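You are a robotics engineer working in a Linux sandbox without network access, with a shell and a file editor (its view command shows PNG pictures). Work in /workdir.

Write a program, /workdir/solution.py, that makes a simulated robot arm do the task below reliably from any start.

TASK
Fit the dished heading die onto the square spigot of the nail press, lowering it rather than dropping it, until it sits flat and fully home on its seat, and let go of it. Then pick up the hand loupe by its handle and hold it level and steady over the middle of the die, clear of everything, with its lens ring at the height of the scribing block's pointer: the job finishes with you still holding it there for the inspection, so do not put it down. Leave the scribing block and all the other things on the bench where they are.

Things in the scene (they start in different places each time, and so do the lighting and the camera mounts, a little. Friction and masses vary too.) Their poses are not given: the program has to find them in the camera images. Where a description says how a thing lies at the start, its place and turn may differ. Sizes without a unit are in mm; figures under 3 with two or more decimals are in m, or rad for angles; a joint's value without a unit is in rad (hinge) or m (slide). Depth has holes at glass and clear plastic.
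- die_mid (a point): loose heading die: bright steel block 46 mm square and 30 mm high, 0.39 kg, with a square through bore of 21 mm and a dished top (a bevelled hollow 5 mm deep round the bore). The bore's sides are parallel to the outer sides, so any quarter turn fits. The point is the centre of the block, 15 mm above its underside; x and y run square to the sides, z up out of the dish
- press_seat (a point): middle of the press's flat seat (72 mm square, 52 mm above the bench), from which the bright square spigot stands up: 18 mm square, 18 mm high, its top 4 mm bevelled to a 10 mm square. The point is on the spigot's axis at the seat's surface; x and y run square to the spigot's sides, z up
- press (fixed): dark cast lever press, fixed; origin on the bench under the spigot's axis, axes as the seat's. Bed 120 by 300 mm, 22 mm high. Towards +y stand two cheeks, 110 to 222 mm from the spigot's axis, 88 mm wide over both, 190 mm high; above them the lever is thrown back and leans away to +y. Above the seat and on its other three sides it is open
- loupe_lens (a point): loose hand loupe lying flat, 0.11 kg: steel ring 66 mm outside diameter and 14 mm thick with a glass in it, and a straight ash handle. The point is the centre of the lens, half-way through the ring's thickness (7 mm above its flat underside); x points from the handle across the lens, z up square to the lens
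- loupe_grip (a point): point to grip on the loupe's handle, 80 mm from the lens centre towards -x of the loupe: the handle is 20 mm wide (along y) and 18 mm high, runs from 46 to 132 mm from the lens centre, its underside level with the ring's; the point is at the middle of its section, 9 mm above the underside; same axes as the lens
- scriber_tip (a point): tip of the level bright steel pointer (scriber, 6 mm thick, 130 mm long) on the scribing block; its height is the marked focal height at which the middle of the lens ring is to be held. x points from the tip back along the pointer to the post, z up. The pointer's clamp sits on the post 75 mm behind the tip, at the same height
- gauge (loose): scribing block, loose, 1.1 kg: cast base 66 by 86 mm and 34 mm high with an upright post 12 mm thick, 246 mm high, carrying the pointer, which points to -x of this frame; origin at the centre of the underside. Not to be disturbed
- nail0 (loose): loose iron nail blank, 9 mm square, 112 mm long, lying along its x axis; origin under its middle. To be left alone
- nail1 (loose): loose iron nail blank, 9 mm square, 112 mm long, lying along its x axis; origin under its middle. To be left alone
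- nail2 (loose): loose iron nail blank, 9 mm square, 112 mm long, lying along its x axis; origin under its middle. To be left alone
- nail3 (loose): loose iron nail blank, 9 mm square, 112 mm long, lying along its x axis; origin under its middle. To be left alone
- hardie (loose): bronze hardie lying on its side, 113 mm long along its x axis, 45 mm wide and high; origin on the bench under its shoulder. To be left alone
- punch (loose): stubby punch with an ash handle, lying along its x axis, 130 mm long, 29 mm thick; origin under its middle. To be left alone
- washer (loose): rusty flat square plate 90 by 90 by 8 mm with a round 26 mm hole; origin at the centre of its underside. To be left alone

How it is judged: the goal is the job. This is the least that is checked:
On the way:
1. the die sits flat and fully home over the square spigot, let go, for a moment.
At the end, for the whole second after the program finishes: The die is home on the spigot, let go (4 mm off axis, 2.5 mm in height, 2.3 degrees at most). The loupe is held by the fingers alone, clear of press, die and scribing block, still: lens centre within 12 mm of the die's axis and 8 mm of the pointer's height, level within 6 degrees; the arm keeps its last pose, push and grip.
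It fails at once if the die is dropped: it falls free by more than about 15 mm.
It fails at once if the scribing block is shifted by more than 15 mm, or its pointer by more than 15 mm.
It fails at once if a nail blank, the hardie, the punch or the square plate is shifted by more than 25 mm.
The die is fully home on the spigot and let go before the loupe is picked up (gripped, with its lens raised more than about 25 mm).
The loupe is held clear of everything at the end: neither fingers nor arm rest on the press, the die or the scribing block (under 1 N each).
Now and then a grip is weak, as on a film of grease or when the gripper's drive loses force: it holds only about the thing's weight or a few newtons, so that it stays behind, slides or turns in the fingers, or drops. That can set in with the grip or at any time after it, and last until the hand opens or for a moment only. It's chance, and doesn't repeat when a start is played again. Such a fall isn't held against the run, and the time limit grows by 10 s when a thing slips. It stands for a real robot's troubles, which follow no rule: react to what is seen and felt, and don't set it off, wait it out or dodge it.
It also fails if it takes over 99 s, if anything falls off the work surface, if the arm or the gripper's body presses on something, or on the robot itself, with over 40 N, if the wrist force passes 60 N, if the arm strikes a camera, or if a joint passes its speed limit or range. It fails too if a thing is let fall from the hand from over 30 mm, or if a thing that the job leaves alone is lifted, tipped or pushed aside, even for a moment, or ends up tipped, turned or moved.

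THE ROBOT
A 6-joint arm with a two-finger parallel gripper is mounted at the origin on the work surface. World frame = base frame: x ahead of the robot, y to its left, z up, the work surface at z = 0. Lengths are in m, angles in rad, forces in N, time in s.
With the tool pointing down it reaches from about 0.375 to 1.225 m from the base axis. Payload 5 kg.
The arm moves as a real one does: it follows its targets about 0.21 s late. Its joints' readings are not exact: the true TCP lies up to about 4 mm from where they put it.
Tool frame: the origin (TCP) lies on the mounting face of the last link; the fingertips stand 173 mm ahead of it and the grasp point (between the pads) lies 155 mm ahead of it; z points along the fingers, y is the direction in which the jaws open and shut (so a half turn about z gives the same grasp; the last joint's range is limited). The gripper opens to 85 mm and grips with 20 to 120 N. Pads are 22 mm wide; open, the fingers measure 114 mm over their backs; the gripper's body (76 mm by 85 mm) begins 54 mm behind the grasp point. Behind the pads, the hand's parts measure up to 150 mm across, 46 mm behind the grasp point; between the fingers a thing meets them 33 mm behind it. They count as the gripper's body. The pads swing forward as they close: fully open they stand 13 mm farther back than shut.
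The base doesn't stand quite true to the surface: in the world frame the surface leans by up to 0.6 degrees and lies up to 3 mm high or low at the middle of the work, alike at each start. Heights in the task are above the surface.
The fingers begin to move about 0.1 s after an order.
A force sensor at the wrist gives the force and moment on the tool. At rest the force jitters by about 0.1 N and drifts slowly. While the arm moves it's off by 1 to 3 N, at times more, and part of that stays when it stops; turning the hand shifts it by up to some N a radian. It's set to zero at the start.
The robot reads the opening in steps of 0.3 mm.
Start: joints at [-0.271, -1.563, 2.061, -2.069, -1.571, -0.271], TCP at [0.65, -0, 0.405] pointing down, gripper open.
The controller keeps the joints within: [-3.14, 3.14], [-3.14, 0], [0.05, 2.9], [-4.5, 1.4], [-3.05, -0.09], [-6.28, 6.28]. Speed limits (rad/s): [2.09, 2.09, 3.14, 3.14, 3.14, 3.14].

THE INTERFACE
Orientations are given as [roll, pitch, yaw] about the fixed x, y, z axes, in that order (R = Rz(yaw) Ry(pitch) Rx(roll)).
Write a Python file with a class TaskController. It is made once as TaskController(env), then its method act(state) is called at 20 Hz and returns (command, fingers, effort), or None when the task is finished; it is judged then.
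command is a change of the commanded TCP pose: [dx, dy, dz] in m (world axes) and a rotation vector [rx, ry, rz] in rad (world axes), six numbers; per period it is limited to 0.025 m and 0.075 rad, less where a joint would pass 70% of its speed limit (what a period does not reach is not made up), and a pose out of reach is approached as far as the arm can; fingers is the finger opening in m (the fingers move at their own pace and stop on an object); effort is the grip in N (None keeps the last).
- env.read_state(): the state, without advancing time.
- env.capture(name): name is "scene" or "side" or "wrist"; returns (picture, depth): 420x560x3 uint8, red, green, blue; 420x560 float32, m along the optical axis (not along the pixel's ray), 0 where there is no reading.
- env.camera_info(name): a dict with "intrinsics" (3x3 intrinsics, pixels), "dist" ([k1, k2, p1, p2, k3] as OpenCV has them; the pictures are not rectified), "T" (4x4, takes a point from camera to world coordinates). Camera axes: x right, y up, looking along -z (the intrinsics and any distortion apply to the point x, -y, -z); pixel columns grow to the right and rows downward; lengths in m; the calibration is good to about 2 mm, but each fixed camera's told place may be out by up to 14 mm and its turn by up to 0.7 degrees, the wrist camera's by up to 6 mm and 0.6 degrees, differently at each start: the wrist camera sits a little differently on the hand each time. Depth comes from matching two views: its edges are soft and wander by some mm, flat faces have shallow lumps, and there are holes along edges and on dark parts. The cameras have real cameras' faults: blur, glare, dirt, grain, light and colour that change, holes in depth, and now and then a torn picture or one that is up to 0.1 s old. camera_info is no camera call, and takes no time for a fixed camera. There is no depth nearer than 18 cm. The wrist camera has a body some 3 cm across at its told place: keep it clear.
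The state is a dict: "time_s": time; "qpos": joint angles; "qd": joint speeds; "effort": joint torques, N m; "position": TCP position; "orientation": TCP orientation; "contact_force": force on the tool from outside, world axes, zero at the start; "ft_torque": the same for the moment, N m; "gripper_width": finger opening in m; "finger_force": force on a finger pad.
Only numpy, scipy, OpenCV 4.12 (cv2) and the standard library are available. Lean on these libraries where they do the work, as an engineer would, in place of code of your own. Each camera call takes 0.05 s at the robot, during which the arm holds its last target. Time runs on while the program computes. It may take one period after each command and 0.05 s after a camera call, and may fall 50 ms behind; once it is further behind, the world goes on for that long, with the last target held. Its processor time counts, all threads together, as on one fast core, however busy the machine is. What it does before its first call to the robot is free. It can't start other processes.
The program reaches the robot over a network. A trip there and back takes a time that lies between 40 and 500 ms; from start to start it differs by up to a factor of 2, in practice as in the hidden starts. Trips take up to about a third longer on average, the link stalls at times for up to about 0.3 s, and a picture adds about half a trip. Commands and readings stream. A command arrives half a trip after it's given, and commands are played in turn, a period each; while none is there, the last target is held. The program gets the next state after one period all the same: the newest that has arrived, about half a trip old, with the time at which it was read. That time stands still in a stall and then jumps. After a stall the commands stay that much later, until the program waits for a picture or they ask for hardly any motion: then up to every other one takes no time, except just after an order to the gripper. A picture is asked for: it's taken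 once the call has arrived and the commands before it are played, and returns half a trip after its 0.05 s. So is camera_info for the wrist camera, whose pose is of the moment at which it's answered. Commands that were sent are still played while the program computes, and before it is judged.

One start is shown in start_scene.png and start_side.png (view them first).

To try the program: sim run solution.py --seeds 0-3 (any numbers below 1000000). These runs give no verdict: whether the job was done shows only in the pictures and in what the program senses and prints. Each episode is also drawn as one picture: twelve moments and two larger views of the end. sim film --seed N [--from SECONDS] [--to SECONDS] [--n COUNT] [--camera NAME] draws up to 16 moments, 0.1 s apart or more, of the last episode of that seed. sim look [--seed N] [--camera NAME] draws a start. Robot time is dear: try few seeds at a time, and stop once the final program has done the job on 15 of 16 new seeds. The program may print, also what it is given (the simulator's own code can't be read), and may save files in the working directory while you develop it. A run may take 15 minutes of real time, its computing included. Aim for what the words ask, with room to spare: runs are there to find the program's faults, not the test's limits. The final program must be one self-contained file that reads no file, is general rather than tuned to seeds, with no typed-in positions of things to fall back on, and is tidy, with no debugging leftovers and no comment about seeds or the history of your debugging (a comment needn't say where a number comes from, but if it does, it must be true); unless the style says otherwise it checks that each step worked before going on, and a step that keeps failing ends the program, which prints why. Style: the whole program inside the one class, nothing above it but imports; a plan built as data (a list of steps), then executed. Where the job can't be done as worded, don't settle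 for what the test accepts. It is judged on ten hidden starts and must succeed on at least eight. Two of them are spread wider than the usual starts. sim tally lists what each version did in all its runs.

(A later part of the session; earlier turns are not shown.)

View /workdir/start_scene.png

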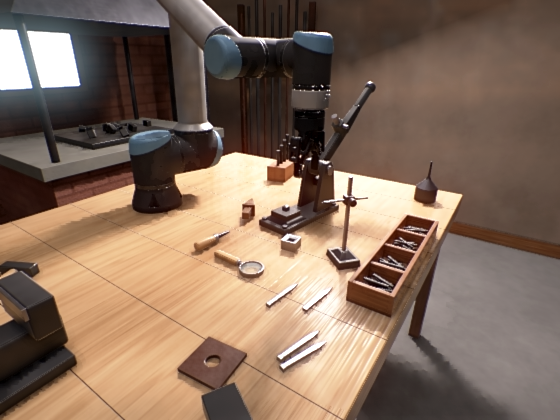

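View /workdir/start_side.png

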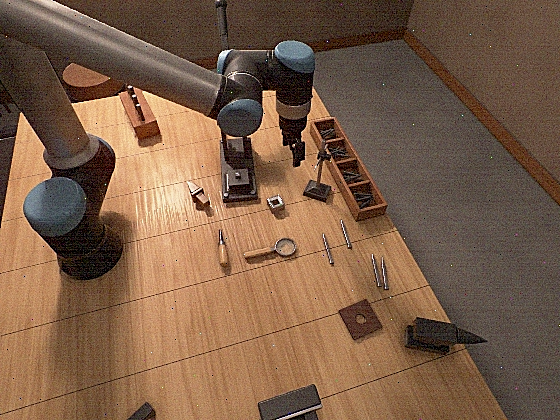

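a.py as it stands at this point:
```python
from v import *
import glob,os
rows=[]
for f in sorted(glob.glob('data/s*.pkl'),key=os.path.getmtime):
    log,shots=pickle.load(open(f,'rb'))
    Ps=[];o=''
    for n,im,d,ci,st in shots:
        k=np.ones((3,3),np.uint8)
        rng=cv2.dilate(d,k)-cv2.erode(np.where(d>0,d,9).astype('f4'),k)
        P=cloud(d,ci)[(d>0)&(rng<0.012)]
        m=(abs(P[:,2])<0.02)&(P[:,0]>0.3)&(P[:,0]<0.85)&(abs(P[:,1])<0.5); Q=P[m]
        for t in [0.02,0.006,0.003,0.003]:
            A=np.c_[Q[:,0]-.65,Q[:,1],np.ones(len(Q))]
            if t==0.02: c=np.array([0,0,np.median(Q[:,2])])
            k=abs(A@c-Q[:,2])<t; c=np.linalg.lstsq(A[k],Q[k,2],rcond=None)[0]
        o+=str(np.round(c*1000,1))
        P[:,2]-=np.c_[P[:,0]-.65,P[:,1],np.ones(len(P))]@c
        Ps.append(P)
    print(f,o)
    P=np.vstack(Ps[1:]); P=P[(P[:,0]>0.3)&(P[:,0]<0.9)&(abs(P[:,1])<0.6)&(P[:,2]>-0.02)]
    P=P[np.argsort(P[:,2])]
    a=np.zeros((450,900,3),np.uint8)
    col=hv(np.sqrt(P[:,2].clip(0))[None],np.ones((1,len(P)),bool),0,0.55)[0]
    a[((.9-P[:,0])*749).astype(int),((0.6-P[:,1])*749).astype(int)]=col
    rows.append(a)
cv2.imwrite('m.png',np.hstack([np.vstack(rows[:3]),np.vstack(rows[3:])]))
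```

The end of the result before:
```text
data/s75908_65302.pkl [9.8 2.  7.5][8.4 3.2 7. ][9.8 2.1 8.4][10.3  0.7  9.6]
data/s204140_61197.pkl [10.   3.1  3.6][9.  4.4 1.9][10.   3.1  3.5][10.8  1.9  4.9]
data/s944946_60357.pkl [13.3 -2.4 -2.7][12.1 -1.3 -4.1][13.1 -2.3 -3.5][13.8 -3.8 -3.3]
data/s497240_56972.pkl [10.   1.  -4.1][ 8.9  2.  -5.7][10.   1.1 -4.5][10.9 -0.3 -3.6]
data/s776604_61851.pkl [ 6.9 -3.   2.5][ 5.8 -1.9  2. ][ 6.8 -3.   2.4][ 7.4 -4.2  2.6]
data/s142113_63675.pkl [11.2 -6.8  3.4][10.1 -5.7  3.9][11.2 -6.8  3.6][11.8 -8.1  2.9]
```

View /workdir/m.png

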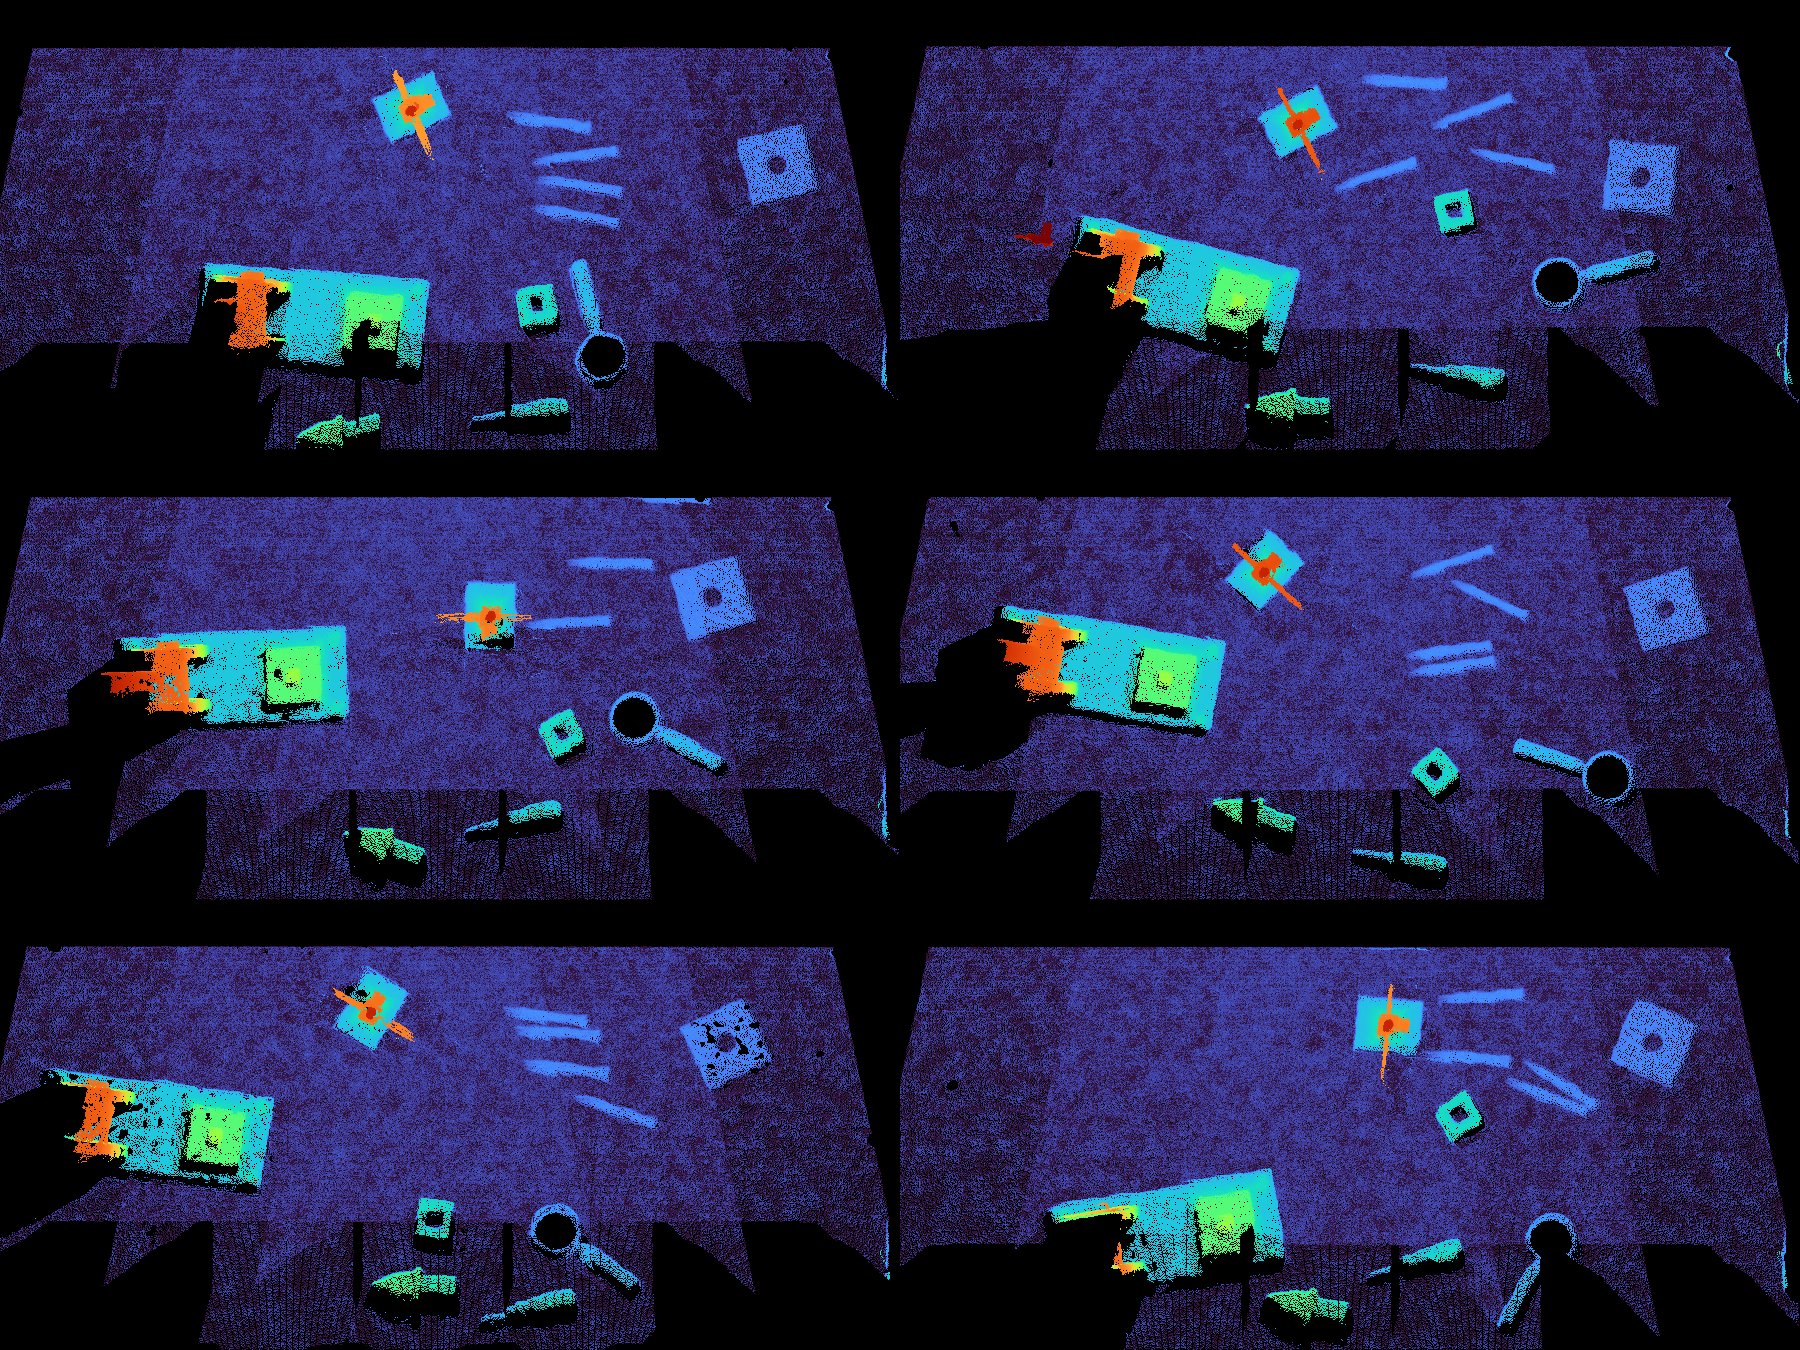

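```bash
cd /workdir; cat > solution.py <<'E'
import cv2
import numpy as np
from scipy.interpolate import BPoly
from scipy.optimize import least_squares
from scipy.spatial import cKDTree
from scipy.spatial.transform import Rotation


class TaskController:
    """Fits the die on the press's spigot, then holds the loupe over it at the pointer's height.

    Everything is found in the wrist camera's depth pictures.
    A hand pose is [x, y, z, yaw, pitch] of the grasp point; the camera is on the hand's +x side.
    A thing's pose is [x, y, z, yaw], with z at its underside (for the press: at its seat).
    A "height" is measured from the bench. Steps and motions are generators of commands.
    """

    # The plan: (step, step to resume from after a setback).
    PLAN = [
        ("survey_bench", "survey_bench"),
        ("read_pointer", "survey_bench"),
        ("locate_spigot", "survey_bench"),
        ("find_die", "find_die"),
        ("pick_die", "find_die"),
        ("fit_die", "find_die"),
        ("check_die_home", "find_die"),
        ("find_loupe", "find_loupe"),
        ("pick_loupe", "find_loupe"),
        ("present_loupe", "find_loupe"),
    ]
    MAX_TRIES = 4

    # The robot.
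    PERIOD = 0.05
    GRASP_REACH = 0.155
    OPEN = 0.085
    LIGHT_GRIP, FIRM_GRIP = 20.0, 80.0
    TURN_RATE = 1.4
    FAST, CARRY, SLOW = 0.36, 0.2, 0.04
    CREEP_LEAD = 0.0008     # the arm is stiff: this much target lead keeps a contact near 30 N at most
    TOUCH_FORCE, BUMP_FORCE = 4.0, 20.0

    # The things.
    DIE_SIDE, DIE_HEIGHT = 0.046, 0.030
    BED_HEIGHT, SEAT_HEIGHT, SEAT_SIDE = 0.022, 0.052, 0.072
    SPIGOT_HEIGHT, SPIGOT_BEVEL = 0.018, 0.004
    RING_RADIUS, RING_HEIGHT, HANDLE_WIDTH, GRIP_TO_LENS = 0.033, 0.014, 0.020, 0.080
    POST_HEIGHT, POINTER_RADIUS = 0.246, 0.003

    # Looking and planning.
    SAFE_Z = 0.28           # grasp point height at which the fingers clear the post
    SURVEY_Z = 0.46
    SURVEY_ROUNDS = [       # viewpoints, as offsets from the hand's start
        [(0.02, -0.2), (-0.09, 0.0), (0.02, 0.2)],
        [(-0.14, 0.16), (-0.14, -0.24), (0.1, -0.05)],
    ]
    CELL = 0.003
    MARGIN = 0.025
    DIE_JAWS, LOUPE_JAWS = 0.068, 0.042

    class Setback(Exception):
        """A step did not work."""

    def __init__(self, env):
        self.env = env
        self.state = env.read_state()
        self.sent = self.tool_frame()
        self.pose = np.r_[(self.sent @ [0, 0, self.GRASP_REACH, 1])[:3], self.state["orientation"][2], 0.0]
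        self.start = self.pose.copy()
        self.jaws, self.effort = self.OPEN, self.LIGHT_GRIP

        info = env.camera_info("wrist")
        self.intrinsics, self.distortion = np.array(info["intrinsics"]), np.array(info["dist"], float)
        self.mount = np.linalg.inv(self.sent) @ info["T"]
        self.rays = None

        self.views = []         # pictures taken since anything last moved by accident
        self.survey_round = 0
        self.bench_fix = 0.0    # bench z for the fingers less bench z for the camera
        self.bench_doubt = 0.006
        self.press = self.gauge = self.die = self.loupe = None
        self.pointer_height = None
        self.tree = None
        self.held = None
        self.script = self.execute()

    def act(self, state):
        self.state = state
        return next(self.script, None)

    def execute(self):
        names = [name for name, _ in self.PLAN]
        setbacks = dict.fromkeys(names, 0)
        index = 0
        while index < len(self.PLAN):
            name, resume = self.PLAN[index]
            try:
                yield from getattr(self, name)()
                index += 1
            except self.Setback as why:
                setbacks[name] += 1
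                self.say(f"{name} failed: {why}")
                try:
                    yield from self.recover()
                except self.Setback as worse:
                    self.say(f"giving up: could not recover: {worse}")
                    return
                if setbacks[name] >= self.MAX_TRIES:
                    self.say(f"giving up: {name} keeps failing: {why}")
                    return
                index = names.index(resume)
        self.say("done: holding the loupe over the die")

    def say(self, text):
        print(f"[{self.state['time_s']:5.1f} s] {text}")

    def require(self, condition, why):
        if not condition:
            raise self.Setback(why)

    # ------------------------------------------------------------------ steps

    def survey_bench(self):
        yield from self.survey()
        self.press = self.search(self.press_pattern(), 2 * np.pi, 0.55)
        self.require(self.press is not None, "no press in sight")
        self.press[2] += self.SEAT_HEIGHT
        self.gauge = self.find_post(self.views)

    def read_pointer(self):
        yield from self.move([self.gauge[0] - 0.03, self.gauge[1] - 0.015, self.SAFE_Z + 0.05, 0, 0])
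        view = yield from self.look()
        self.gauge, self.pointer_height = self.measure_pointer(view)
        self.say(f"pointer {self.pointer_height * 1000:.1f} mm above the bench")

    def locate_spigot(self):
        """Two looks half a turn apart: the camera's mounting errors cancel, and are measured."""
        pair = []
        for yaw in (0.0, np.pi):
            yield from self.move([*self.press[:2], self.SAFE_Z, yaw, 0])
            pair.append((yield from self.look()))
        normals = [np.r_[-view["plane"][:2], 1.0] for view in pair]
        to_tool = pair[0]["tool"][:3, :3].T
        tilt = to_tool @ np.cross(normals[0], normals[1]) / 2
        self.require(np.linalg.norm(tilt) < 0.03, "the two looks disagree on the bench's slope")
        self.mount[:3, :3] = Rotation.from_rotvec(tilt).as_matrix() @ self.mount[:3, :3]
        for view in pair:
            self.develop(view)
        first, second = (self.fit_square(view, self.press, self.SEAT_SIDE, self.SEAT_HEIGHT) for view in pair)
        shift = np.r_[second[:2] - first[:2], 0] / 2
        self.require(np.linalg.norm(shift) < 0.014 and abs(second[3] - first[3]) < 0.08,
                     "the two looks disagree on the seat")
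        self.mount[:3, 3] += to_tool @ shift
        for view in self.views:
            self.develop(view)
        self.press = (first + second) / 2
        self.press[2] += self.SEAT_HEIGHT
        self.gauge = np.r_[self.find_post(self.views)[:3], self.gauge[3]]
        # The camera's bench and the nominal one are about equally doubtful.
        self.bench_fix = -self.bench_z(pair[0], self.start) / 2
        self.say(f"spigot at {self.press.round(4)}")

    def find_die(self):
        if not self.views:
            yield from self.survey()
        for level in (0.0, self.BED_HEIGHT, self.SEAT_HEIGHT, self.SEAT_HEIGHT + self.SPIGOT_HEIGHT):
            self.die = self.search(self.die_pattern(level), np.pi / 2, 0.55)
            if self.die is not None:
                self.die[2] += level
                return
        self.views = []
        raise self.Setback("no die lying flat in sight")

    def pick_die(self):
        self.map_obstacles(lambda points: np.abs(self.local(points, self.die)).max(axis=1) < 0.034)
        grasp = self.choose_die_grasp()
        yield from self.travel(self.backed_off(grasp, self.SAFE_Z - 0.03), self.FAST)
        view = yield from self.look()
        level = self.die[2] - self.bench_z(view, self.die)
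        self.die = self.fit_square(view, self.die, self.DIE_SIDE, level + self.DIE_HEIGHT)
        self.die[2] += level
        grasp = self.die_grasp(self.nearest_turn(self.die[3], grasp[3], np.pi / 2), grasp[4])
        self.jaws = self.DIE_JAWS
        yield from self.move(self.backed_off(grasp, 0.05))
        yield from self.move(grasp, 0.1)
        yield from self.grip("die", self.die, self.DIE_SIDE, self.LIGHT_GRIP)
        lift = max(self.press[2] + 0.05 - self.die[2], 0.04)
        yield from self.move(self.backed_off(grasp, lift / np.cos(grasp[4])), self.CARRY)
        yield from self.check_die_in_hand()

    def fit_die(self):
        pitch = self.pose[4]
        homes = [self.hand_for(self.press[:3], yaw, pitch) for yaw in self.turns(self.press[3], np.pi / 2)]
        home = min(homes, key=lambda pose: self.placing_cost(pose) + 0.05 * abs(pose[3] - self.pose[3]))
        yield from self.travel(self.raised(home, 0.05), self.CARRY)
        yield from self.check_die_in_hand()
        yield from self.move(self.raised(home, self.SPIGOT_HEIGHT + 0.003), 0.06)
        yield from self.settle()
        for _ in range(5):
            push = yield from self.creep(home[2] + self.SPIGOT_HEIGHT - self.SPIGOT_BEVEL - 0.002)
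            if push is None:
                break
            self.say(f"die touched the spigot, force {push.round(1)}")
            nudge = 0.0012 * push[:2] / max(np.linalg.norm(push[:2]), 1e-6)
            yield from self.move(self.pose + [*nudge, 0, 0, 0], self.SLOW)
            yield from self.settle()
        self.require(push is None, "the die does not go over the spigot")
        push = yield from self.creep(home[2] + 0.003, lead=0.003)
        if push is None:
            push = yield from self.creep(home[2] - 0.004)
        self.require(push is not None, "the die did not meet the seat")
        gap = self.pose[2] - home[2]
        self.say(f"die down, {gap * 1000:+.1f} mm from the expected height")
        self.require(gap < 0.007, "the die stopped short of the seat")
        yield from self.release(self.DIE_JAWS)

    def check_die_home(self):
        yield from self.withdraw()
        view = yield from self.look()
        self.die = self.fit_square(view, self.press, self.DIE_SIDE, self.SEAT_HEIGHT + self.DIE_HEIGHT)
        self.die[2] += self.SEAT_HEIGHT
        off_axis = np.linalg.norm(self.die[:2] - self.press[:2])
        rim = self.rim_heights(view) - self.SEAT_HEIGHT - self.DIE_HEIGHT
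        self.say(f"die {off_axis * 1000:.1f} mm off the axis, rim {(rim * 1000).round(1)} mm from home")
        self.require(off_axis < 0.005 and np.abs(rim).max() < 0.003, "the die is not home")

    def find_loupe(self):
        if not self.views:
            yield from self.survey()
        self.loupe = self.search(self.loupe_pattern(), 2 * np.pi, 0.5)
        if self.loupe is None:
            self.views = []
            raise self.Setback("no loupe lying flat in sight")

    def pick_loupe(self):
        yaw = min(self.turns(self.loupe[3], 2 * np.pi), key=lambda turn: abs(turn - self.pose[3]))
        yield from self.move([*self.world([-0.05, 0, 0], self.loupe)[:2], self.SAFE_Z, yaw, 0])
        view = yield from self.look()
        self.loupe = self.fit_outline(view, self.loupe, self.loupe_outline, 0.012, 0.006)
        self.map_obstacles(lambda points: (self.loupe_outline(self.local(points, self.loupe)) < 0.008)
                           & (points[:, 2] < self.loupe[2] + 0.025))
        yaw = self.nearest_turn(self.loupe[3], yaw, 2 * np.pi)
        touch = np.r_[self.world([-self.GRIP_TO_LENS, 0, 0], self.loupe), yaw, 0]
        touch[2] += self.bench_fix + self.tip_reach(self.LOUPE_JAWS)
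        self.jaws = self.LOUPE_JAWS
        descent = np.linspace(self.raised(touch, 0.2), touch, 10)
        self.require(self.clearances(descent, self.jaws).min() > -0.003, "no room for the hand at the loupe")
        yield from self.move(self.raised(touch, 0.04))
        yield from self.move(self.raised(touch, self.bench_doubt), 0.08)
        yield from self.settle()
        push = yield from self.creep(touch[2] - 0.008)
        self.require(push is not None, "the fingertips did not meet the bench")
        self.say(f"bench felt {(self.pose[2] - touch[2]) * 1000:+.1f} mm from the expected height")
        self.bench_fix += self.pose[2] - touch[2]
        self.bench_doubt = 0.003
        swing = self.tip_reach(self.HANDLE_WIDTH) - self.tip_reach(self.LOUPE_JAWS)
        yield from self.move(self.raised(self.pose, swing + 0.0015), self.SLOW)
        yield from self.grip("loupe", self.loupe, self.HANDLE_WIDTH, self.FIRM_GRIP)
        yield from self.move(self.raised(self.pose, 0.09), self.CARRY)
        yield from self.check_loupe_in_hand()

    def present_loupe(self):
        lens_z = self.press[2] - self.SEAT_HEIGHT + self.pointer_height
        target = [*self.press[:2], lens_z - self.RING_HEIGHT / 2]
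        poses = [self.hand_for(target, yaw, 0.0) for yaw in self.turns(self.press[3], np.pi / 12)]
        hold = min(poses, key=lambda pose: self.cost([pose], self.jaws_now(), 2 * self.MARGIN)
                   + 0.05 * abs(pose[3] - self.pose[3]))
        self.require(self.clearances([hold], self.jaws_now()).min() > 0, "no room to hold the loupe")
        yield from self.travel(hold, self.CARRY)
        yield from self.check_loupe_in_hand()

    def recover(self):
        """Puts back whatever is still in the hand, and gets the open hand clear."""
        if self.held:
            try:
                self.check_grip()
                yield from self.put_back()
            except self.Setback as why:
                self.say(f"while putting the {self.held['name']} back: {why}")
            yield from self.release(self.DIE_JAWS if self.held["name"] == "die" else self.LOUPE_JAWS)
        yield from self.withdraw()
        if self.die is not None:
            self.views = []
            yield from self.look()

    # --------------------------------------------------------------- handling

    def grip(self, name, thing, width, effort):
        yield from self.settle()
        offset = self.local(thing[:3], self.pose) * [1, 0, 1]
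        self.held = {"name": name, "width": width, "offset": offset, "grasp": self.pose.copy(), "firm": False}
        self.jaws, self.effort = 0.0, effort
        widths = []
        while len(widths) < 50 and not (len(widths) > 4 and np.ptp(widths[-4:]) < 0.0004
                                        and widths[-1] < width + 0.008):
            yield self.command(self.pose)
            widths.append(self.jaws_now())
        self.check_grip()
        self.held["firm"] = True

    def check_grip(self):
        self.require(abs(self.jaws_now() - self.held["width"]) < 0.004,
                     f"the {self.held['name']} is not in the fingers ({self.jaws_now() * 1000:.1f} mm apart)")

    def release(self, jaws):
        self.held, self.jaws = None, jaws
        for _ in range(40):
            yield self.command(self.pose)
            if self.jaws_now() > jaws - 0.004:
                return
        raise self.Setback("the fingers do not open")

    def put_back(self):
        """Lays the thing where it was picked up; a light grip lets it slide back into place."""
        grasp = self.held["grasp"]
        if np.linalg.norm(self.pose[:3] - grasp[:3]) < 0.005:
            return
        if self.held["name"] == "die":
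            if np.linalg.norm(self.pose[:2] - self.press[:2]) < 0.03:
                yield from self.move(self.raised(self.pose, 0.025), self.CARRY)
            yield from self.travel(self.backed_off(grasp, 0.05), self.CARRY)
            yield from self.move(self.backed_off(grasp, 0.001), 0.03, limit=35.0)
        else:
            # An arc about the ring's far edge lays the loupe flat however far it droops.
            reach = self.GRIP_TO_LENS + self.RING_RADIUS
            arc = [np.r_[self.world([reach * (1 - np.cos(a)), 0, 0.001 + reach * np.sin(a)], grasp), grasp[3:]]
                   for a in np.linspace(1.1, 0, 8)]
            yield from self.travel(self.raised(arc[0], 0.02), self.CARRY)
            self.effort = self.LIGHT_GRIP
            yield from self.follow([self.pose, *arc], 0.08)
        yield from self.settle()

    def withdraw(self):
        if self.pose[2] < self.SAFE_Z - 0.01:
            distance = (self.SAFE_Z - self.pose[2]) / np.cos(self.pose[4])
            yield from self.move(self.backed_off(self.pose, distance), limit=np.inf)
        self.jaws = self.OPEN

    def check_die_in_hand(self):
        view = yield from self.capture()
        self.check_grip()

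    def check_loupe_in_hand(self):
        view = yield from self.capture()
        self.check_grip()

    # ----------------------------------------------------------------- motion

    def command(self, pose):
        """The command that takes the target to a hand pose, within one period's limits."""
        self.pose = np.array(pose, float)
        goal = self.frames([self.pose])[0]
        shift = goal[:3, 3] - self.sent[:3, 3]
        turn = Rotation.from_matrix(goal[:3, :3] @ self.sent[:3, :3].T).as_rotvec()
        shift *= 0.024 / max(np.linalg.norm(shift), 0.024)
        turn *= 0.074 / max(np.linalg.norm(turn), 0.074)
        self.sent[:3, 3] += shift
        self.sent[:3, :3] = Rotation.from_rotvec(turn).as_matrix() @ self.sent[:3, :3]
        return np.r_[shift, turn], self.jaws, self.effort

    def move(self, goal, speed=FAST, limit=BUMP_FORCE):
        yield from self.follow([self.pose, goal], speed, limit)

    def follow(self, controls, speed, limit=BUMP_FORCE):
        """Runs along a Bezier curve with smooth ramps, watching the wrist force and the grip."""
        path = self.curve(controls, 60)
        steps = np.diff(path, axis=0)
        travel = np.linalg.norm(np.diff(self.frames(path)[:, :3, 3], axis=0), axis=1)
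        times = np.maximum(travel / speed, np.linalg.norm(steps[:, 3:], axis=1) / self.TURN_RATE)
        times = np.r_[0, np.cumsum(times + 1e-6)]
        ramp = np.hanning(12 if self.held else 9)[1:-1]
        progress = np.cumsum(np.convolve(np.ones(int(times[-1] / self.PERIOD) + 1), ramp))
        rest = np.array(self.state["contact_force"])
        for moment in progress * times[-1] / progress[-1]:
            yield self.command([np.interp(moment, times, column) for column in path.T])
            if np.linalg.norm(self.state["contact_force"] - rest) > limit:
                yield self.command(np.r_[self.grasp_point(), self.pose[3:]])
                raise self.Setback("the hand ran into something")
            if self.held:
                self.check_grip()

    def settle(self):
        """Waits for the arm to reach its target, and makes up for motion that it cut short."""
        for count in range(1, 61):
            yield self.command(self.pose)
            tool = self.tool_frame()
            if (np.linalg.norm(tool[:3, 3] - self.sent[:3, 3]) < 0.0006
                    and np.linalg.norm(tool[:3, :3] - self.sent[:3, :3]) < 0.004):
                return
            if count == 35 and np.abs(self.state["qd"]).max() < 0.005:
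                self.sent = tool
        raise self.Setback("the arm does not reach its target")

    def creep(self, lowest, lead=CREEP_LEAD):
        """Lowers the hand, its target never far below its reading, to a height or to a touch.

        Returns None at the height; at a touch it stays there and returns the force felt.
        """
        forces = []
        for _ in range(3):
            yield self.command(self.pose)
            forces.append(self.state["contact_force"])
        rest = np.mean(forces, axis=0)
        for _ in range(300):
            z = self.grasp_point()[2]
            push = self.state["contact_force"] - rest
            if push[2] > self.TOUCH_FORCE:
                yield self.command(np.r_[self.pose[:2], z + 0.0003, self.pose[3:]])
                return push
            if z < lowest + 0.0005:
                return None
            if self.held:
                self.check_grip()
            yield self.command(np.r_[self.pose[:2], min(max(z - lead, lowest), self.pose[2]), self.pose[3:]])
        raise self.Setback("the hand does not go down")

    # --------------------------------------------------------------- planning

    def map_obstacles(self, is_target):
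        """Collects what the hand must keep off: what was seen, and the known tall shapes."""
        points = np.vstack([view["points"][view["solid"] & (view["height"] > 0.007)][::3] for view in self.views])
        cells = np.floor(points / 0.005).astype(np.int64) + 512
        _, first, count = np.unique(cells @ [1 << 20, 1 << 10, 1], return_index=True, return_counts=True)
        points = points[first[count > 1]]
        near_seat = np.abs(self.local(points, self.press)).max(axis=1) < 0.042
        points = points[~is_target(points) & ~near_seat]
        cheeks = np.mgrid[-0.044:0.045:0.011, 0.11:0.223:0.014, 0.02:0.191:0.017].reshape(3, -1).T
        post = np.mgrid[-0.006:0.007:0.012, -0.006:0.007:0.012, 0.006:0.247:0.008].reshape(3, -1).T
        pointer = np.linspace([-0.078, 0, self.pointer_height], [0.058, 0, self.pointer_height], 30)
        seat = np.mgrid[-0.036:0.037:0.012, -0.036:0.037:0.012, 0:1].reshape(3, -1).T
        self.tree = cKDTree(np.vstack([
            points, self.world(np.vstack([cheeks - [0, 0, self.SEAT_HEIGHT], seat]), self.press),
            self.world(np.vstack([post, pointer]), self.gauge)]))

    def clearances(self, poses, jaws):
        """The least gap along the poses for each of the spheres that stand for hand, wrist and load."""
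        spheres = [(0, 0, z, 0.052) for z in np.arange(-0.16, 0.08, 0.026)]
        spheres += [(*self.mount[:3, 3], 0.028), (*self.mount[:3, 3] * 0.7, 0.025)]
        for side in (-1, 1):
            spheres += [(0, side * (0.033 + jaws / 5), z, 0.027) for z in (0.085, 0.11)]
            spheres += [(x, side * (jaws / 2 + 0.008), z, 0.009)
                        for x in (-0.005, 0.005) for z in (0.135, 0.149, 0.162)]
        spheres = np.array(spheres)
        frames = self.frames(poses)
        centres = [np.einsum("nij,sj->nsi", frames[:, :3, :3], spheres[:, :3]) + frames[:, None, :3, 3]]
        radii = [spheres[:, 3]]

        # The wrist's next housing lies across the tool, towards the base.
        wrist = frames[:, :3, 3] - 0.117 * frames[:, :3, 2]
        heading = np.arctan2(wrist[:, 1], wrist[:, 0]) - np.arcsin(0.174 / np.linalg.norm(wrist[:, :2], axis=1))
        across = np.c_[-np.sin(heading), np.cos(heading), np.zeros(len(heading))]
        inward = np.cross(across, frames[:, :3, 2])
        centres.append(np.stack([wrist + 0.06 * inward, wrist + 0.12 * inward], axis=1))
        radii.append([0.06, 0.07])

        if self.held:
            if self.held["name"] == "die":
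                load = np.array([(x, y, 0.015, 0.018) for x in (-0.012, 0.012) for y in (-0.012, 0.012)])
            else:
                ring = [(0.025 * np.cos(a), 0.025 * np.sin(a), 0.007, 0.011) for a in np.arange(8) * np.pi / 4]
                load = np.array(ring + [(x, 0, 0.009, 0.013) for x in (-0.05, -0.1, -0.122)])
            centres.append([self.world(load[:, :3] + self.held["offset"], pose) for pose in poses])
            radii.append(load[:, 3])
        distance, _ = self.tree.query(np.concatenate(centres, axis=1), distance_upper_bound=0.13)
        return (distance - np.concatenate(radii)).min(axis=0)

    def cost(self, poses, jaws, margin=MARGIN):
        gaps = self.clearances(poses, jaws)
        return np.sum(np.clip(1 - gaps / margin, 0, None) ** 2) + 20 * (gaps.min() < 0)

    def placing_cost(self, home):
        way_out = np.linspace(self.raised(home, 0.025), self.backed_off(home, 0.2), 6)
        return self.cost([self.raised(home, 0.05), *way_out], self.DIE_JAWS)

    def die_grasp(self, yaw, pitch):
        """The hand over the die's middle, its lowest fingertip corner 9 mm above the underside."""
        dip = self.tip_reach(self.DIE_SIDE) * np.cos(pitch) + 0.011 * abs(np.sin(pitch))
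        return np.array([*self.die[:2], self.die[2] + self.bench_fix + 0.009 + dip, yaw, pitch])

    def choose_die_grasp(self):
        """Picks the side and the lean with most room, at the die and at the press alike."""
        options = []
        for pitch in np.radians([0, -10, 10, -20, 20, -28]):
            height = self.die_grasp(0, pitch)[2] - self.die[2]
            placing = min(self.placing_cost(np.r_[self.press[:2], self.press[2] + height, yaw, pitch])
                          for yaw in self.press[3] + np.arange(4) * np.pi / 2)
            for yaw in self.turns(self.die[3], np.pi / 2):
                grasp = self.die_grasp(yaw, pitch)
                approach = np.linspace(self.backed_off(grasp, self.SAFE_Z - 0.03), grasp, 12)
                effort = 1.5 * abs(pitch) + 0.04 * abs(yaw - self.pose[3])
                options.append((self.cost(approach, self.DIE_JAWS) + placing + effort, grasp))
        price, grasp = min(options, key=lambda option: option[0])
        self.require(price < 20, "no room for the hand at the die")
        self.say(f"die at {self.die.round(4)}, hand leaning {np.degrees(grasp[4]):.0f} degrees")
        return grasp

    def travel(self, goal, speed):
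        """Goes to a pose by the shortest of a fan of curves that keeps clear of everything."""
        start, jaws = self.pose, self.jaws_now()
        line = goal - start
        aside = np.array([-line[1], line[0], 0, 0, 0]) / max(np.linalg.norm(line[:2]), 1e-6)
        up = np.array([0, 0, 1, 0, 0])
        routes = [(abs(swerve) + 1.5 * rise, [start, start + line / 3 + swerve * aside + rise * up,
                                              goal - line / 3 + swerve * aside + rise * up, goal])
                  for swerve in (0, -0.07, 0.07, -0.15, 0.15) for rise in (0, 0.06, 0.14)]
        routes += [(2 * rise, [start, self.backed_off(start, rise), self.raised(goal, rise), goal])
                   for rise in (0.05, 0.12, 0.2, 0.3)]
        ends = self.cost([start, goal], jaws)
        best_price, best = np.inf, None
        for detour, controls in sorted(routes, key=lambda route: route[0]):
            if 2 * detour >= best_price:
                break
            price = self.cost(self.curve(controls, 24), jaws) - ends + 2 * detour
            if price < best_price:
                best_price, best = price, controls
        self.require(best_price < 20, "no clear way")
        yield from self.follow(best, speed)

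    # ------------------------------------------------------------- perception

    def survey(self):
        self.jaws = self.OPEN
        yield from self.move(self.raised(self.pose, max(self.SAFE_Z + 0.03 - self.pose[2], 0)))
        for dx, dy in self.SURVEY_ROUNDS[self.survey_round % len(self.SURVEY_ROUNDS)]:
            yield from self.move([self.start[0] + dx, self.start[1] + dy, self.SURVEY_Z, 0, 0])
            yield from self.look()
        self.survey_round += 1

    def capture(self):
        yield from self.settle()
        _, depth = self.env.capture("wrist")
        self.state = self.env.read_state()
        return {"depth": depth, "tool": self.tool_frame()}

    def look(self):
        view = yield from self.capture()
        self.develop(view)
        self.views.append(view)
        return view

    def develop(self, view):
        """Adds world points, the bench's plane and heights above it to a depth picture."""
        depth = view["depth"]
        if self.rays is None:
            pixels = np.dstack(np.meshgrid(np.arange(depth.shape[1]), np.arange(depth.shape[0])))
            flat = cv2.undistortPoints(np.float32(pixels).reshape(-1, 1, 2), self.intrinsics, self.distortion)
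            self.rays = np.float32(np.c_[flat[:, 0] * [1, -1], -np.ones(len(flat))]).reshape(*depth.shape, 3)
        camera = view["tool"] @ self.mount
        points = cv2.transform(self.rays * depth[..., None], camera[:3])
        known = depth > 0
        sample = points[::5, ::5][known[::5, ::5]]
        sample = sample[np.abs(sample[:, 2]) < 0.018]
        self.require(len(sample) > 300, "the bench is not in the picture")
        design = np.c_[sample[:, :2], np.ones(len(sample))]
        plane = np.array([0, 0, np.median(sample[:, 2])])
        for band in (0.008, 0.004, 0.0025, 0.0025):
            flat = np.abs(design @ plane - sample[:, 2]) < band
            plane = np.linalg.lstsq(design[flat], sample[flat, 2], rcond=None)[0]
        height = points @ np.float32([-plane[0], -plane[1], 1]) - np.float32(plane[2])
        spread = cv2.dilate(depth, None) - cv2.erode(np.where(known, depth, np.float32(9)), None)
        view.update(points=points, plane=plane, eye=camera[:3, 3], height=np.where(known, height, np.nan),
                    solid=known & (spread < 0.012))

    @staticmethod
    def bench_z(view, place):
        return view["plane"] @ [place[0], place[1], 1]

    def search(self, pattern, symmetry, least_score):
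        """Slides and turns a pattern of height bands over the map of all views.

        A pattern is (reach, [(region, lowest, highest), ...]); a band of None expects no depth.
        Returns the best pose on the bench, or None if it matches badly.
        """
        keep = [view["solid"] & (view["height"] < 0.12) for view in self.views]
        places = np.vstack([view["points"][mask][:, :2] for view, mask in zip(self.views, keep)])
        heights = np.concatenate([view["height"][mask] for view, mask in zip(self.views, keep)])
        corner, shape = self.start[:2] - [0.4, 0.6], (int(0.75 / self.CELL), int(1.2 / self.CELL))
        cells = np.floor((places - corner) / self.CELL).astype(int)
        inside = (cells >= 0).all(axis=1) & (cells < shape).all(axis=1)
        index = np.ravel_multi_index(cells[inside].T, shape)
        count = np.bincount(index, minlength=shape[0] * shape[1]).reshape(shape)
        relief = np.bincount(index, heights[inside], count.size).reshape(shape) / np.maximum(count, 1)

        reach, bands = pattern
        half = int(reach / self.CELL)
        x, y = np.mgrid[-half:half + 1, -half:half + 1] * self.CELL
        votes = [np.float32(np.where(count, -1, 1) if low is None
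                            else np.where((relief > low) & (relief < high), 1, -1) * (count > 0))
                 for _, low, high in bands]
        best_score, best = least_score, None
        for yaw in np.arange(0, symmetry - 0.01, np.pi / 18):
            u, v = x * np.cos(yaw) + y * np.sin(yaw), y * np.cos(yaw) - x * np.sin(yaw)
            kernels = [np.float32(region(u, v)) for region, _, _ in bands]
            score = sum(cv2.filter2D(vote, -1, kernel / kernel.sum(), borderType=cv2.BORDER_CONSTANT)
                        for vote, kernel in zip(votes, kernels)) / len(bands)
            if score.max() > best_score:
                best_score = score.max()
                place = corner + (np.array(np.unravel_index(score.argmax(), shape)) + 0.5) * self.CELL
                best = np.r_[place, np.mean([self.bench_z(view, place) for view in self.views]), yaw]
        return best

    @staticmethod
    def square_band(inner, outer):
        return lambda u, v: (np.maximum(abs(u), abs(v)) >= inner) & (np.maximum(abs(u), abs(v)) <= outer)

    def press_pattern(self):
        return 0.13, [
            (self.square_band(0.012, 0.033), 0.045, 0.059),
            (lambda u, v: (abs(u) < 0.055) & (v > 0.045) & (v < 0.1), 0.016, 0.03),
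            (lambda u, v: (abs(u) > 0.066) & (abs(u) < 0.078) & (v > -0.06) & (v < 0.1), -0.008, 0.008),
            (lambda u, v: (abs(u) < 0.055) & (v > -0.1) & (v < -0.082), -0.008, 0.008),
        ]

    def die_pattern(self, level):
        top = level + self.DIE_HEIGHT
        return 0.05, [
            (self.square_band(0.013, 0.021), top - 0.008, top + 0.005),
            (self.square_band(0.013, 0.021), top - 0.008, top + 0.005),
            (self.square_band(0.027, 0.034), -0.008, top - 0.015),
            (self.square_band(0.0, 0.006), -0.008, top - 0.008),
        ]

    def loupe_pattern(self):
        return 0.14, [
            (lambda u, v: np.hypot(u, v) < 0.022, None, None),
            (lambda u, v: (np.hypot(u, v) > 0.027) & (np.hypot(u, v) < 0.032), 0.004, 0.02),
            (lambda u, v: (abs(v) < 0.007) & (u > -0.128) & (u < -0.05), 0.011, 0.024),
            (lambda u, v: np.abs(self.loupe_outline(np.dstack([u, v])) - 0.01) < 0.004, -0.008, 0.006),
        ]

    def loupe_outline(self, points):
        """Signed distance from the loupe's outline, seen from above."""
        u, v = points[..., 0], points[..., 1]
        handle = np.maximum(abs(u + 0.089) - 0.043, abs(v) - self.HANDLE_WIDTH / 2)
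        neck = np.maximum(abs(u + 0.04) - 0.01, abs(v) - 0.005)
        return np.minimum(np.hypot(u, v) - self.RING_RADIUS, np.minimum(handle, neck))

    def fit_square(self, view, guess, side, top):
        return self.fit_outline(view, guess, lambda points: np.abs(points[:, :2]).max(axis=1) - side / 2,
                                top - 0.004, top - 0.009)

    def fit_outline(self, view, guess, outline, level, threshold):
        """Fits an outline to the pixels higher than a threshold, cast onto a level above the bench."""
        near = (np.abs(view["points"][..., 0] - guess[0]) < 0.15) & (np.abs(view["points"][..., 1] - guess[1]) < 0.15)
        near &= view["height"] < level + 0.03
        points, heights = view["points"][near], view["height"][near]
        eye_height = view["eye"][2] - self.bench_z(view, view["eye"])
        points = view["eye"] + (points - view["eye"]) * ((eye_height - level) / (eye_height - heights))[:, None]
        above = np.clip((heights - threshold) / 0.004, -1, 1)

        def misfit(fit, chosen, softness):
            distance = outline(self.local(points[chosen], [fit[0], fit[1], 0, fit[2]]))
            return np.tanh(-distance / softness) - above[chosen]

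        fit = guess[[0, 1, 3]]
        for band, softness, stride in ((0.012, 0.004, 5), (0.005, 0.0012, 2)):
            distance = outline(self.local(points, [fit[0], fit[1], 0, fit[2]]))
            chosen = np.flatnonzero(np.abs(distance) < band)[::stride]
            self.require(len(chosen) > 150, "too little of the outline is in the picture")
            fit = least_squares(misfit, fit, args=(chosen, softness), loss="soft_l1", f_scale=0.5,
                                x_scale=[0.001, 0.001, 0.03], xtol=1e-5, max_nfev=25).x
        self.require(np.mean(np.abs(misfit(fit, chosen, softness)) > 1) < 0.2, "the outline does not fit")
        return np.array([fit[0], fit[1], self.bench_z(view, fit), fit[2]])

    def rim_heights(self, view):
        """The height of each of the four sides of the die's top."""
        points = self.local(view["points"][view["solid"]], self.die)
        heights = view["height"][view["solid"]]
        rim = []
        for out, along in (points[:, :2].T, -points[:, :2].T, points[:, 1::-1].T, -points[:, 1::-1].T):
            side = heights[(out > 0.014) & (out < 0.023) & (abs(along) < 0.018) & (abs(points[:, 2] - 0.035) < 0.03)]
            if len(side) > 20:
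                rim.append(np.percentile(side, 80))
        self.require(len(rim) >= 3, "the die's rim is not in the picture")
        return np.array(rim)

    def find_post(self, views):
        """The scribing block's post: the densest patch of its height, other than the press's lever."""
        tops = np.vstack([view["points"][np.abs(view["height"] - self.POST_HEIGHT) < 0.008] for view in views])
        on_press = self.local(tops, self.press)
        tops = tops[(abs(on_press[:, 0]) > 0.06) | (on_press[:, 1] < 0.1)]
        self.require(len(tops) > 20, "no scribing block in sight")
        tree = cKDTree(tops[:, :2])
        densest = tops[tree.query_ball_point(tops[:, :2], 0.008, return_length=True).argmax()]
        place = tops[tree.query_ball_point(densest[:2], 0.012)].mean(axis=0)
        return np.r_[place[:2], self.bench_z(views[-1], place), 0.0]

    def measure_pointer(self, view):
        """Returns the scribing block's pose and the height of its pointer's axis."""
        post = self.find_post([view])
        aloft = view["solid"] & (view["height"] > 0.09) & (view["height"] < self.POST_HEIGHT)
        points, heights = view["points"][aloft], view["height"][aloft]
        best = []
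        for yaw in np.radians(np.arange(0, 360, 2)):
            u, v, _ = self.local(points, [*post[:3], yaw]).T
            shaft = (abs(v) < 0.004) & (abs(u) > 0.025) & (u > -0.075) & (u < 0.052)
            best.append((np.sum(shaft & (abs(u) > 0.04)) + 2 * np.sum(shaft & (u < -0.058)), yaw,
                         heights[shaft & (abs(u) < 0.052)]))
        _, post[3], shaft = max(best, key=lambda option: option[0])
        self.require(len(shaft) > 40, "no pointer in sight")
        ridge = shaft[np.abs(shaft - np.percentile(shaft, 75)) < 0.004]
        self.require(len(ridge) > 0.4 * len(shaft), "the pointer's height is unclear")
        return post, np.percentile(ridge, 70) - self.POINTER_RADIUS

    # --------------------------------------------------------------- geometry

    def tool_frame(self):
        frame = np.eye(4)
        frame[:3, :3] = Rotation.from_euler("xyz", self.state["orientation"]).as_matrix()
        frame[:3, 3] = self.state["position"]
        return frame

    def grasp_point(self):
        return (self.tool_frame() @ [0, 0, self.GRASP_REACH, 1])[:3]

    def jaws_now(self):
        return self.state["gripper_width"]

    def frames(self, poses):
        """The tool frames of hand poses."""
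        poses = np.asarray(poses)
        frames = np.tile(np.eye(4), (len(poses), 1, 1))
        angles = np.c_[np.full(len(poses), np.pi), poses[:, 4], poses[:, 3]]
        frames[:, :3, :3] = Rotation.from_euler("xyz", angles).as_matrix()
        frames[:, :3, 3] = poses[:, :3] - self.GRASP_REACH * frames[:, :3, 2]
        return frames

    def tip_reach(self, jaws):
        """How far the fingertips stand ahead of the grasp point; they swing back as they open."""
        return 0.018 - 0.013 * (jaws / self.OPEN) ** 2.7

    def hand_for(self, place, yaw, pitch):
        """The hand pose that brings the held thing to a place."""
        return np.r_[self.world(-self.held["offset"], [*place, yaw]), yaw, pitch]

    def backed_off(self, pose, distance):
        return np.r_[pose[:3] - distance * self.frames([pose])[0, :3, 2], pose[3:]]

    @staticmethod
    def raised(pose, distance):
        return pose + np.array([0, 0, distance, 0, 0])

    @staticmethod
    def curve(controls, count):
        return BPoly(np.array(controls, float)[:, None], [0, 1])(np.linspace(0, 1, count))

    @staticmethod
    def turns(yaw, step):
        """All yaws a whole number of steps from this one that the last joint reaches with ease."""
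        yaws = yaw % step + step * np.arange(-24, 25)
        return yaws[np.abs(yaws) < 4.7]

    @staticmethod
    def nearest_turn(yaw, wanted, step):
        return yaw + step * np.round((wanted - yaw) / step)

    @staticmethod
    def local(points, pose):
        cos, sin = np.cos(pose[3]), np.sin(pose[3])
        return (np.asarray(points) - pose[:3]) @ np.array([[cos, -sin, 0], [sin, cos, 0], [0, 0, 1]])

    @staticmethod
    def world(points, pose):
        cos, sin = np.cos(pose[3]), np.sin(pose[3])
        return np.asarray(points) @ np.array([[cos, sin, 0], [-sin, cos, 0], [0, 0, 1]]) + pose[:3]
E
cat > off.py <<'E'
import pickle,glob,os,time,numpy as np
from solution import TaskController as TC
from scipy.spatial.transform import Rotation
np.set_printoptions(precision=4,suppress=True)
for f in sorted(glob.glob('data/s*.pkl'),key=os.path.getmtime):
    log,shots=pickle.load(open(f,'rb'))
    class Env:
        def read_state(s): return log[0]
        def camera_info(s,n): return shots[0][3]
    c=TC(Env()); t=time.process_time()
    for n,im,d,ci,st in shots[1:]:
        c.state=st; v={'depth':d,'tool':c.tool_frame()}; c.develop(v); c.views.append(v)
    def T(n):
        global t; print('  ',n,round(time.process_time()-t,3),end=' '); t=time.process_time()
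    T('dev')
    c.press=c.search(c.press_pattern(),2*np.pi,.55); c.press[2]+=.052; T('press'); print(c.press)
    c.gauge=c.find_post(c.views); T('post');print(c.gauge)
    for v in c.views:
        try: c.gauge,c.pointer_height=c.measure_pointer(v); T('ptr');print(c.gauge,c.pointer_height)
        except c.Setback as e: print(e)
    c.die=c.search(c.die_pattern(0),np.pi/2,.55); T('die');print(c.die)
    c.loupe=c.search(c.loupe_pattern(),np.pi*2,.5); T('loupe');print(c.loupe)
    for v in c.views:
        for fn in (lambda:c.fit_square(v,c.die,.046,.03),lambda:c.fit_outline(v,c.loupe,c.loupe_outline,.012,.006)):
            try: r=fn(); T('fit'); print(r)
            except c.Setback as e: print(e)
    c.map_obstacles(lambda p: np.abs(c.local(p,c.die)).max(axis=1)<0.034); T('map'); print(c.tree.n)
    print(c.choose_die_grasp()); T('choose'); print('\n')
E
OMP_NUM_THREADS=1 python3 off.py
```

```text
   dev 0.19    press 2.032 [0.4645 0.1035 0.0588 6.1087]
   post 0.007 [0.752  0.0514 0.0107 0.    ]
   ptr 0.08 [0.7504 0.0529 0.0081 0.4189] 0.1529469
   ptr 0.057 [0.7537 0.0498 0.0096 0.4189] 0.15337075
no scribing block in sight
   die 0.457 [ 0.4855 -0.1185  0.0065  0.1745]
   loupe 1.346 [ 0.4225 -0.1995  0.0058  3.3161]
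   fit 0.059 [ 0.4881 -0.1146  0.0053  0.1682]
   fit 0.029 [ 0.42   -0.1985  0.0045  3.3984]
   fit 0.053 [ 0.4914 -0.1166  0.0066  0.1882]
   fit 0.043 [ 0.4223 -0.2041  0.0058  3.4017]
   fit 0.045 [ 0.4954 -0.1186  0.0078  0.1737]
   fit 0.048 [ 0.4253 -0.2049  0.0071  3.3938]
   map 0.014 5300
[  7.8 s] die at [ 0.4855 -0.1185  0.0065  0.1745], hand leaning 0 degrees
[ 0.4855 -0.1185  0.031  -1.3963  0.    ]
   choose 0.195 

   dev 0.099    press 2.199 [0.5965 0.2085 0.0555 0.    ]
   post 0.009 [ 0.6779 -0.0554  0.0051  0.    ]
no scribing block in sight
   ptr 0.042 [ 0.6761 -0.0541  0.0036  4.7124] 0.16353922
   ptr 0.041 [ 0.6796 -0.0566  0.0051  4.7124] 0.16360676
   die 0.447 [ 0.5155 -0.1515  0.0016  0.3491]
   loupe 1.27 [ 0.5425 -0.2475  0.0016  1.0472]
   fit 0.035 [ 0.5175 -0.1477  0.      0.5056]
too little of the outline is in the picture
   fit 0.059 [ 0.5201 -0.1515  0.0017  0.4452]
   fit 0.052 [ 0.54   -0.2464  0.0017  1.0637]
   fit 0.051 [ 0.5246 -0.1508  0.0032  0.4821]
   fit 0.045 [ 0.5443 -0.2474  0.0032  1.0522]
   map 0.014 5229
[  7.5 s] die at [ 0.5155 -0.1515  0.0016  0.3491], hand leaning 0 degrees
[ 0.5155 -0.1515  0.0261 -1.2217  0.    ]
   choose 0.137 

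   dev 0.087    press 1.984 [0.5815 0.3135 0.0467 6.1087]
   post 0.006 [ 0.7488  0.105  -0.0024  0.    ]
   ptr 0.091 [ 0.7463  0.1064 -0.0031  1.0472] 0.16895306
   ptr 0.033 [ 0.7511  0.1037 -0.0024  1.0123] 0.1691789
no scribing block in sight
   die 0.502 [ 0.4675  0.0195 -0.0061  1.3963]
   loupe 1.447 [ 0.4585 -0.1455 -0.0058  0.8727]
too little of the outline is in the picture
   fit 0.056 [ 0.4544 -0.1405 -0.0063  0.9313]
   fit 0.045 [ 0.4716  0.0204 -0.0059  1.4523]
too little of the outline is in the picture
too little of the outline is in the picture
   fit 0.07 [ 0.4622 -0.1418 -0.0054  0.9415]
   map 0.013 4326
[  7.9 s] die at [ 0.4675  0.0195 -0.0061  1.3963], hand leaning 0 degrees
[ 0.4675  0.0195  0.0184 -0.1745  0.    ]
   choose 0.161 

   dev 0.096    press 2.218 [0.4945 0.1515 0.0459 6.1087]
   post 0.006 [ 0.7335  0.069  -0.0028  0.    ]
   ptr 0.066 [ 0.7325  0.0703 -0.0048  0.4887] 0.19184117
   ptr 0.075 [ 0.7347  0.0677 -0.0037  0.4538] 0.19260207
no scribing block in sight
   die 0.505 [ 0.6145 -0.1425 -0.0051  0.3491]
   loupe 1.52 [ 0.5245 -0.2775 -0.0062  1.7453]
   fit 0.056 [ 0.6153 -0.1385 -0.0063  0.2717]
too little of the outline is in the picture
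   fit 0.077 [ 0.6178 -0.1404 -0.0051  0.1949]
   fit 0.053 [ 0.5225 -0.2776 -0.0062  1.8039]
   fit 0.067 [ 0.62   -0.1406 -0.0039  0.1999]
   fit 0.058 [ 0.5245 -0.2787 -0.0049  1.8098]
   map 0.015 5305
[  7.6 s] die at [ 0.6145 -0.1425 -0.0051  0.3491], hand leaning 0 degrees
[ 0.6145 -0.1425  0.0194  0.3491  0.    ]
   choose 0.202 

   dev 0.108    press 2.151 [0.5905 0.2445 0.0532 6.1087]
   post 0.007 [0.7363 0.1143 0.0027 0.    ]
   ptr 0.107 [0.7348 0.1163 0.0023 0.8378] 0.1932124
   ptr 0.035 [0.7374 0.1127 0.0027 0.8029] 0.19351134
no scribing block in sight
   die 0.479 [ 0.4645 -0.1155  0.0014  0.6981]
   loupe 1.266 [ 0.4615 -0.3435  0.0021  4.3633]
the outline does not fit
too little of the outline is in the picture
   fit 0.09 [ 0.4699 -0.1135  0.0015  0.7402]
   fit 0.036 [ 0.4631 -0.3452  0.0022  4.3872]
   fit 0.057 [ 0.4707 -0.1149  0.0017  0.7349]
   fit 0.029 [ 0.4662 -0.3455  0.0026  4.4021]
   map 0.01 4628
[  7.6 s] die at [ 0.4645 -0.1155  0.0014  0.6981], hand leaning 0 degrees
[ 0.4645 -0.1155  0.026   0.6981  0.    ]
   choose 0.118 

   dev 0.08    press 2.107 [0.4615 0.1695 0.0522 0.1745]
   post 0.004 [ 0.7322 -0.0514  0.0043  0.    ]
no scribing block in sight
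   ptr 0.028 [ 0.7295 -0.0496  0.0048  6.2134] 0.16228393
   ptr 0.032 [ 0.7342 -0.0528  0.0043  6.1785] 0.16292644
   die 0.411 [ 0.6085 -0.1485  0.004   0.5236]
   loupe 1.351 [ 0.4465 -0.2715  0.0031  5.7596]
too little of the outline is in the picture
too little of the outline is in the picture
   fit 0.068 [ 0.6105 -0.1473  0.0041  0.577 ]
   fit 0.056 [ 0.4459 -0.268   0.0031  7.257 ]
   fit 0.069 [ 0.6145 -0.1474  0.0037  0.5183]
   fit 0.043 [ 0.4505 -0.2694  0.0028  5.7999]
   map 0.014 4674
[  7.1 s] die at [ 0.6085 -0.1485  0.004   0.5236], hand leaning 0 degrees
[ 0.6085 -0.1485  0.0285 -1.0472  0.    ]
   choose 0.177
```

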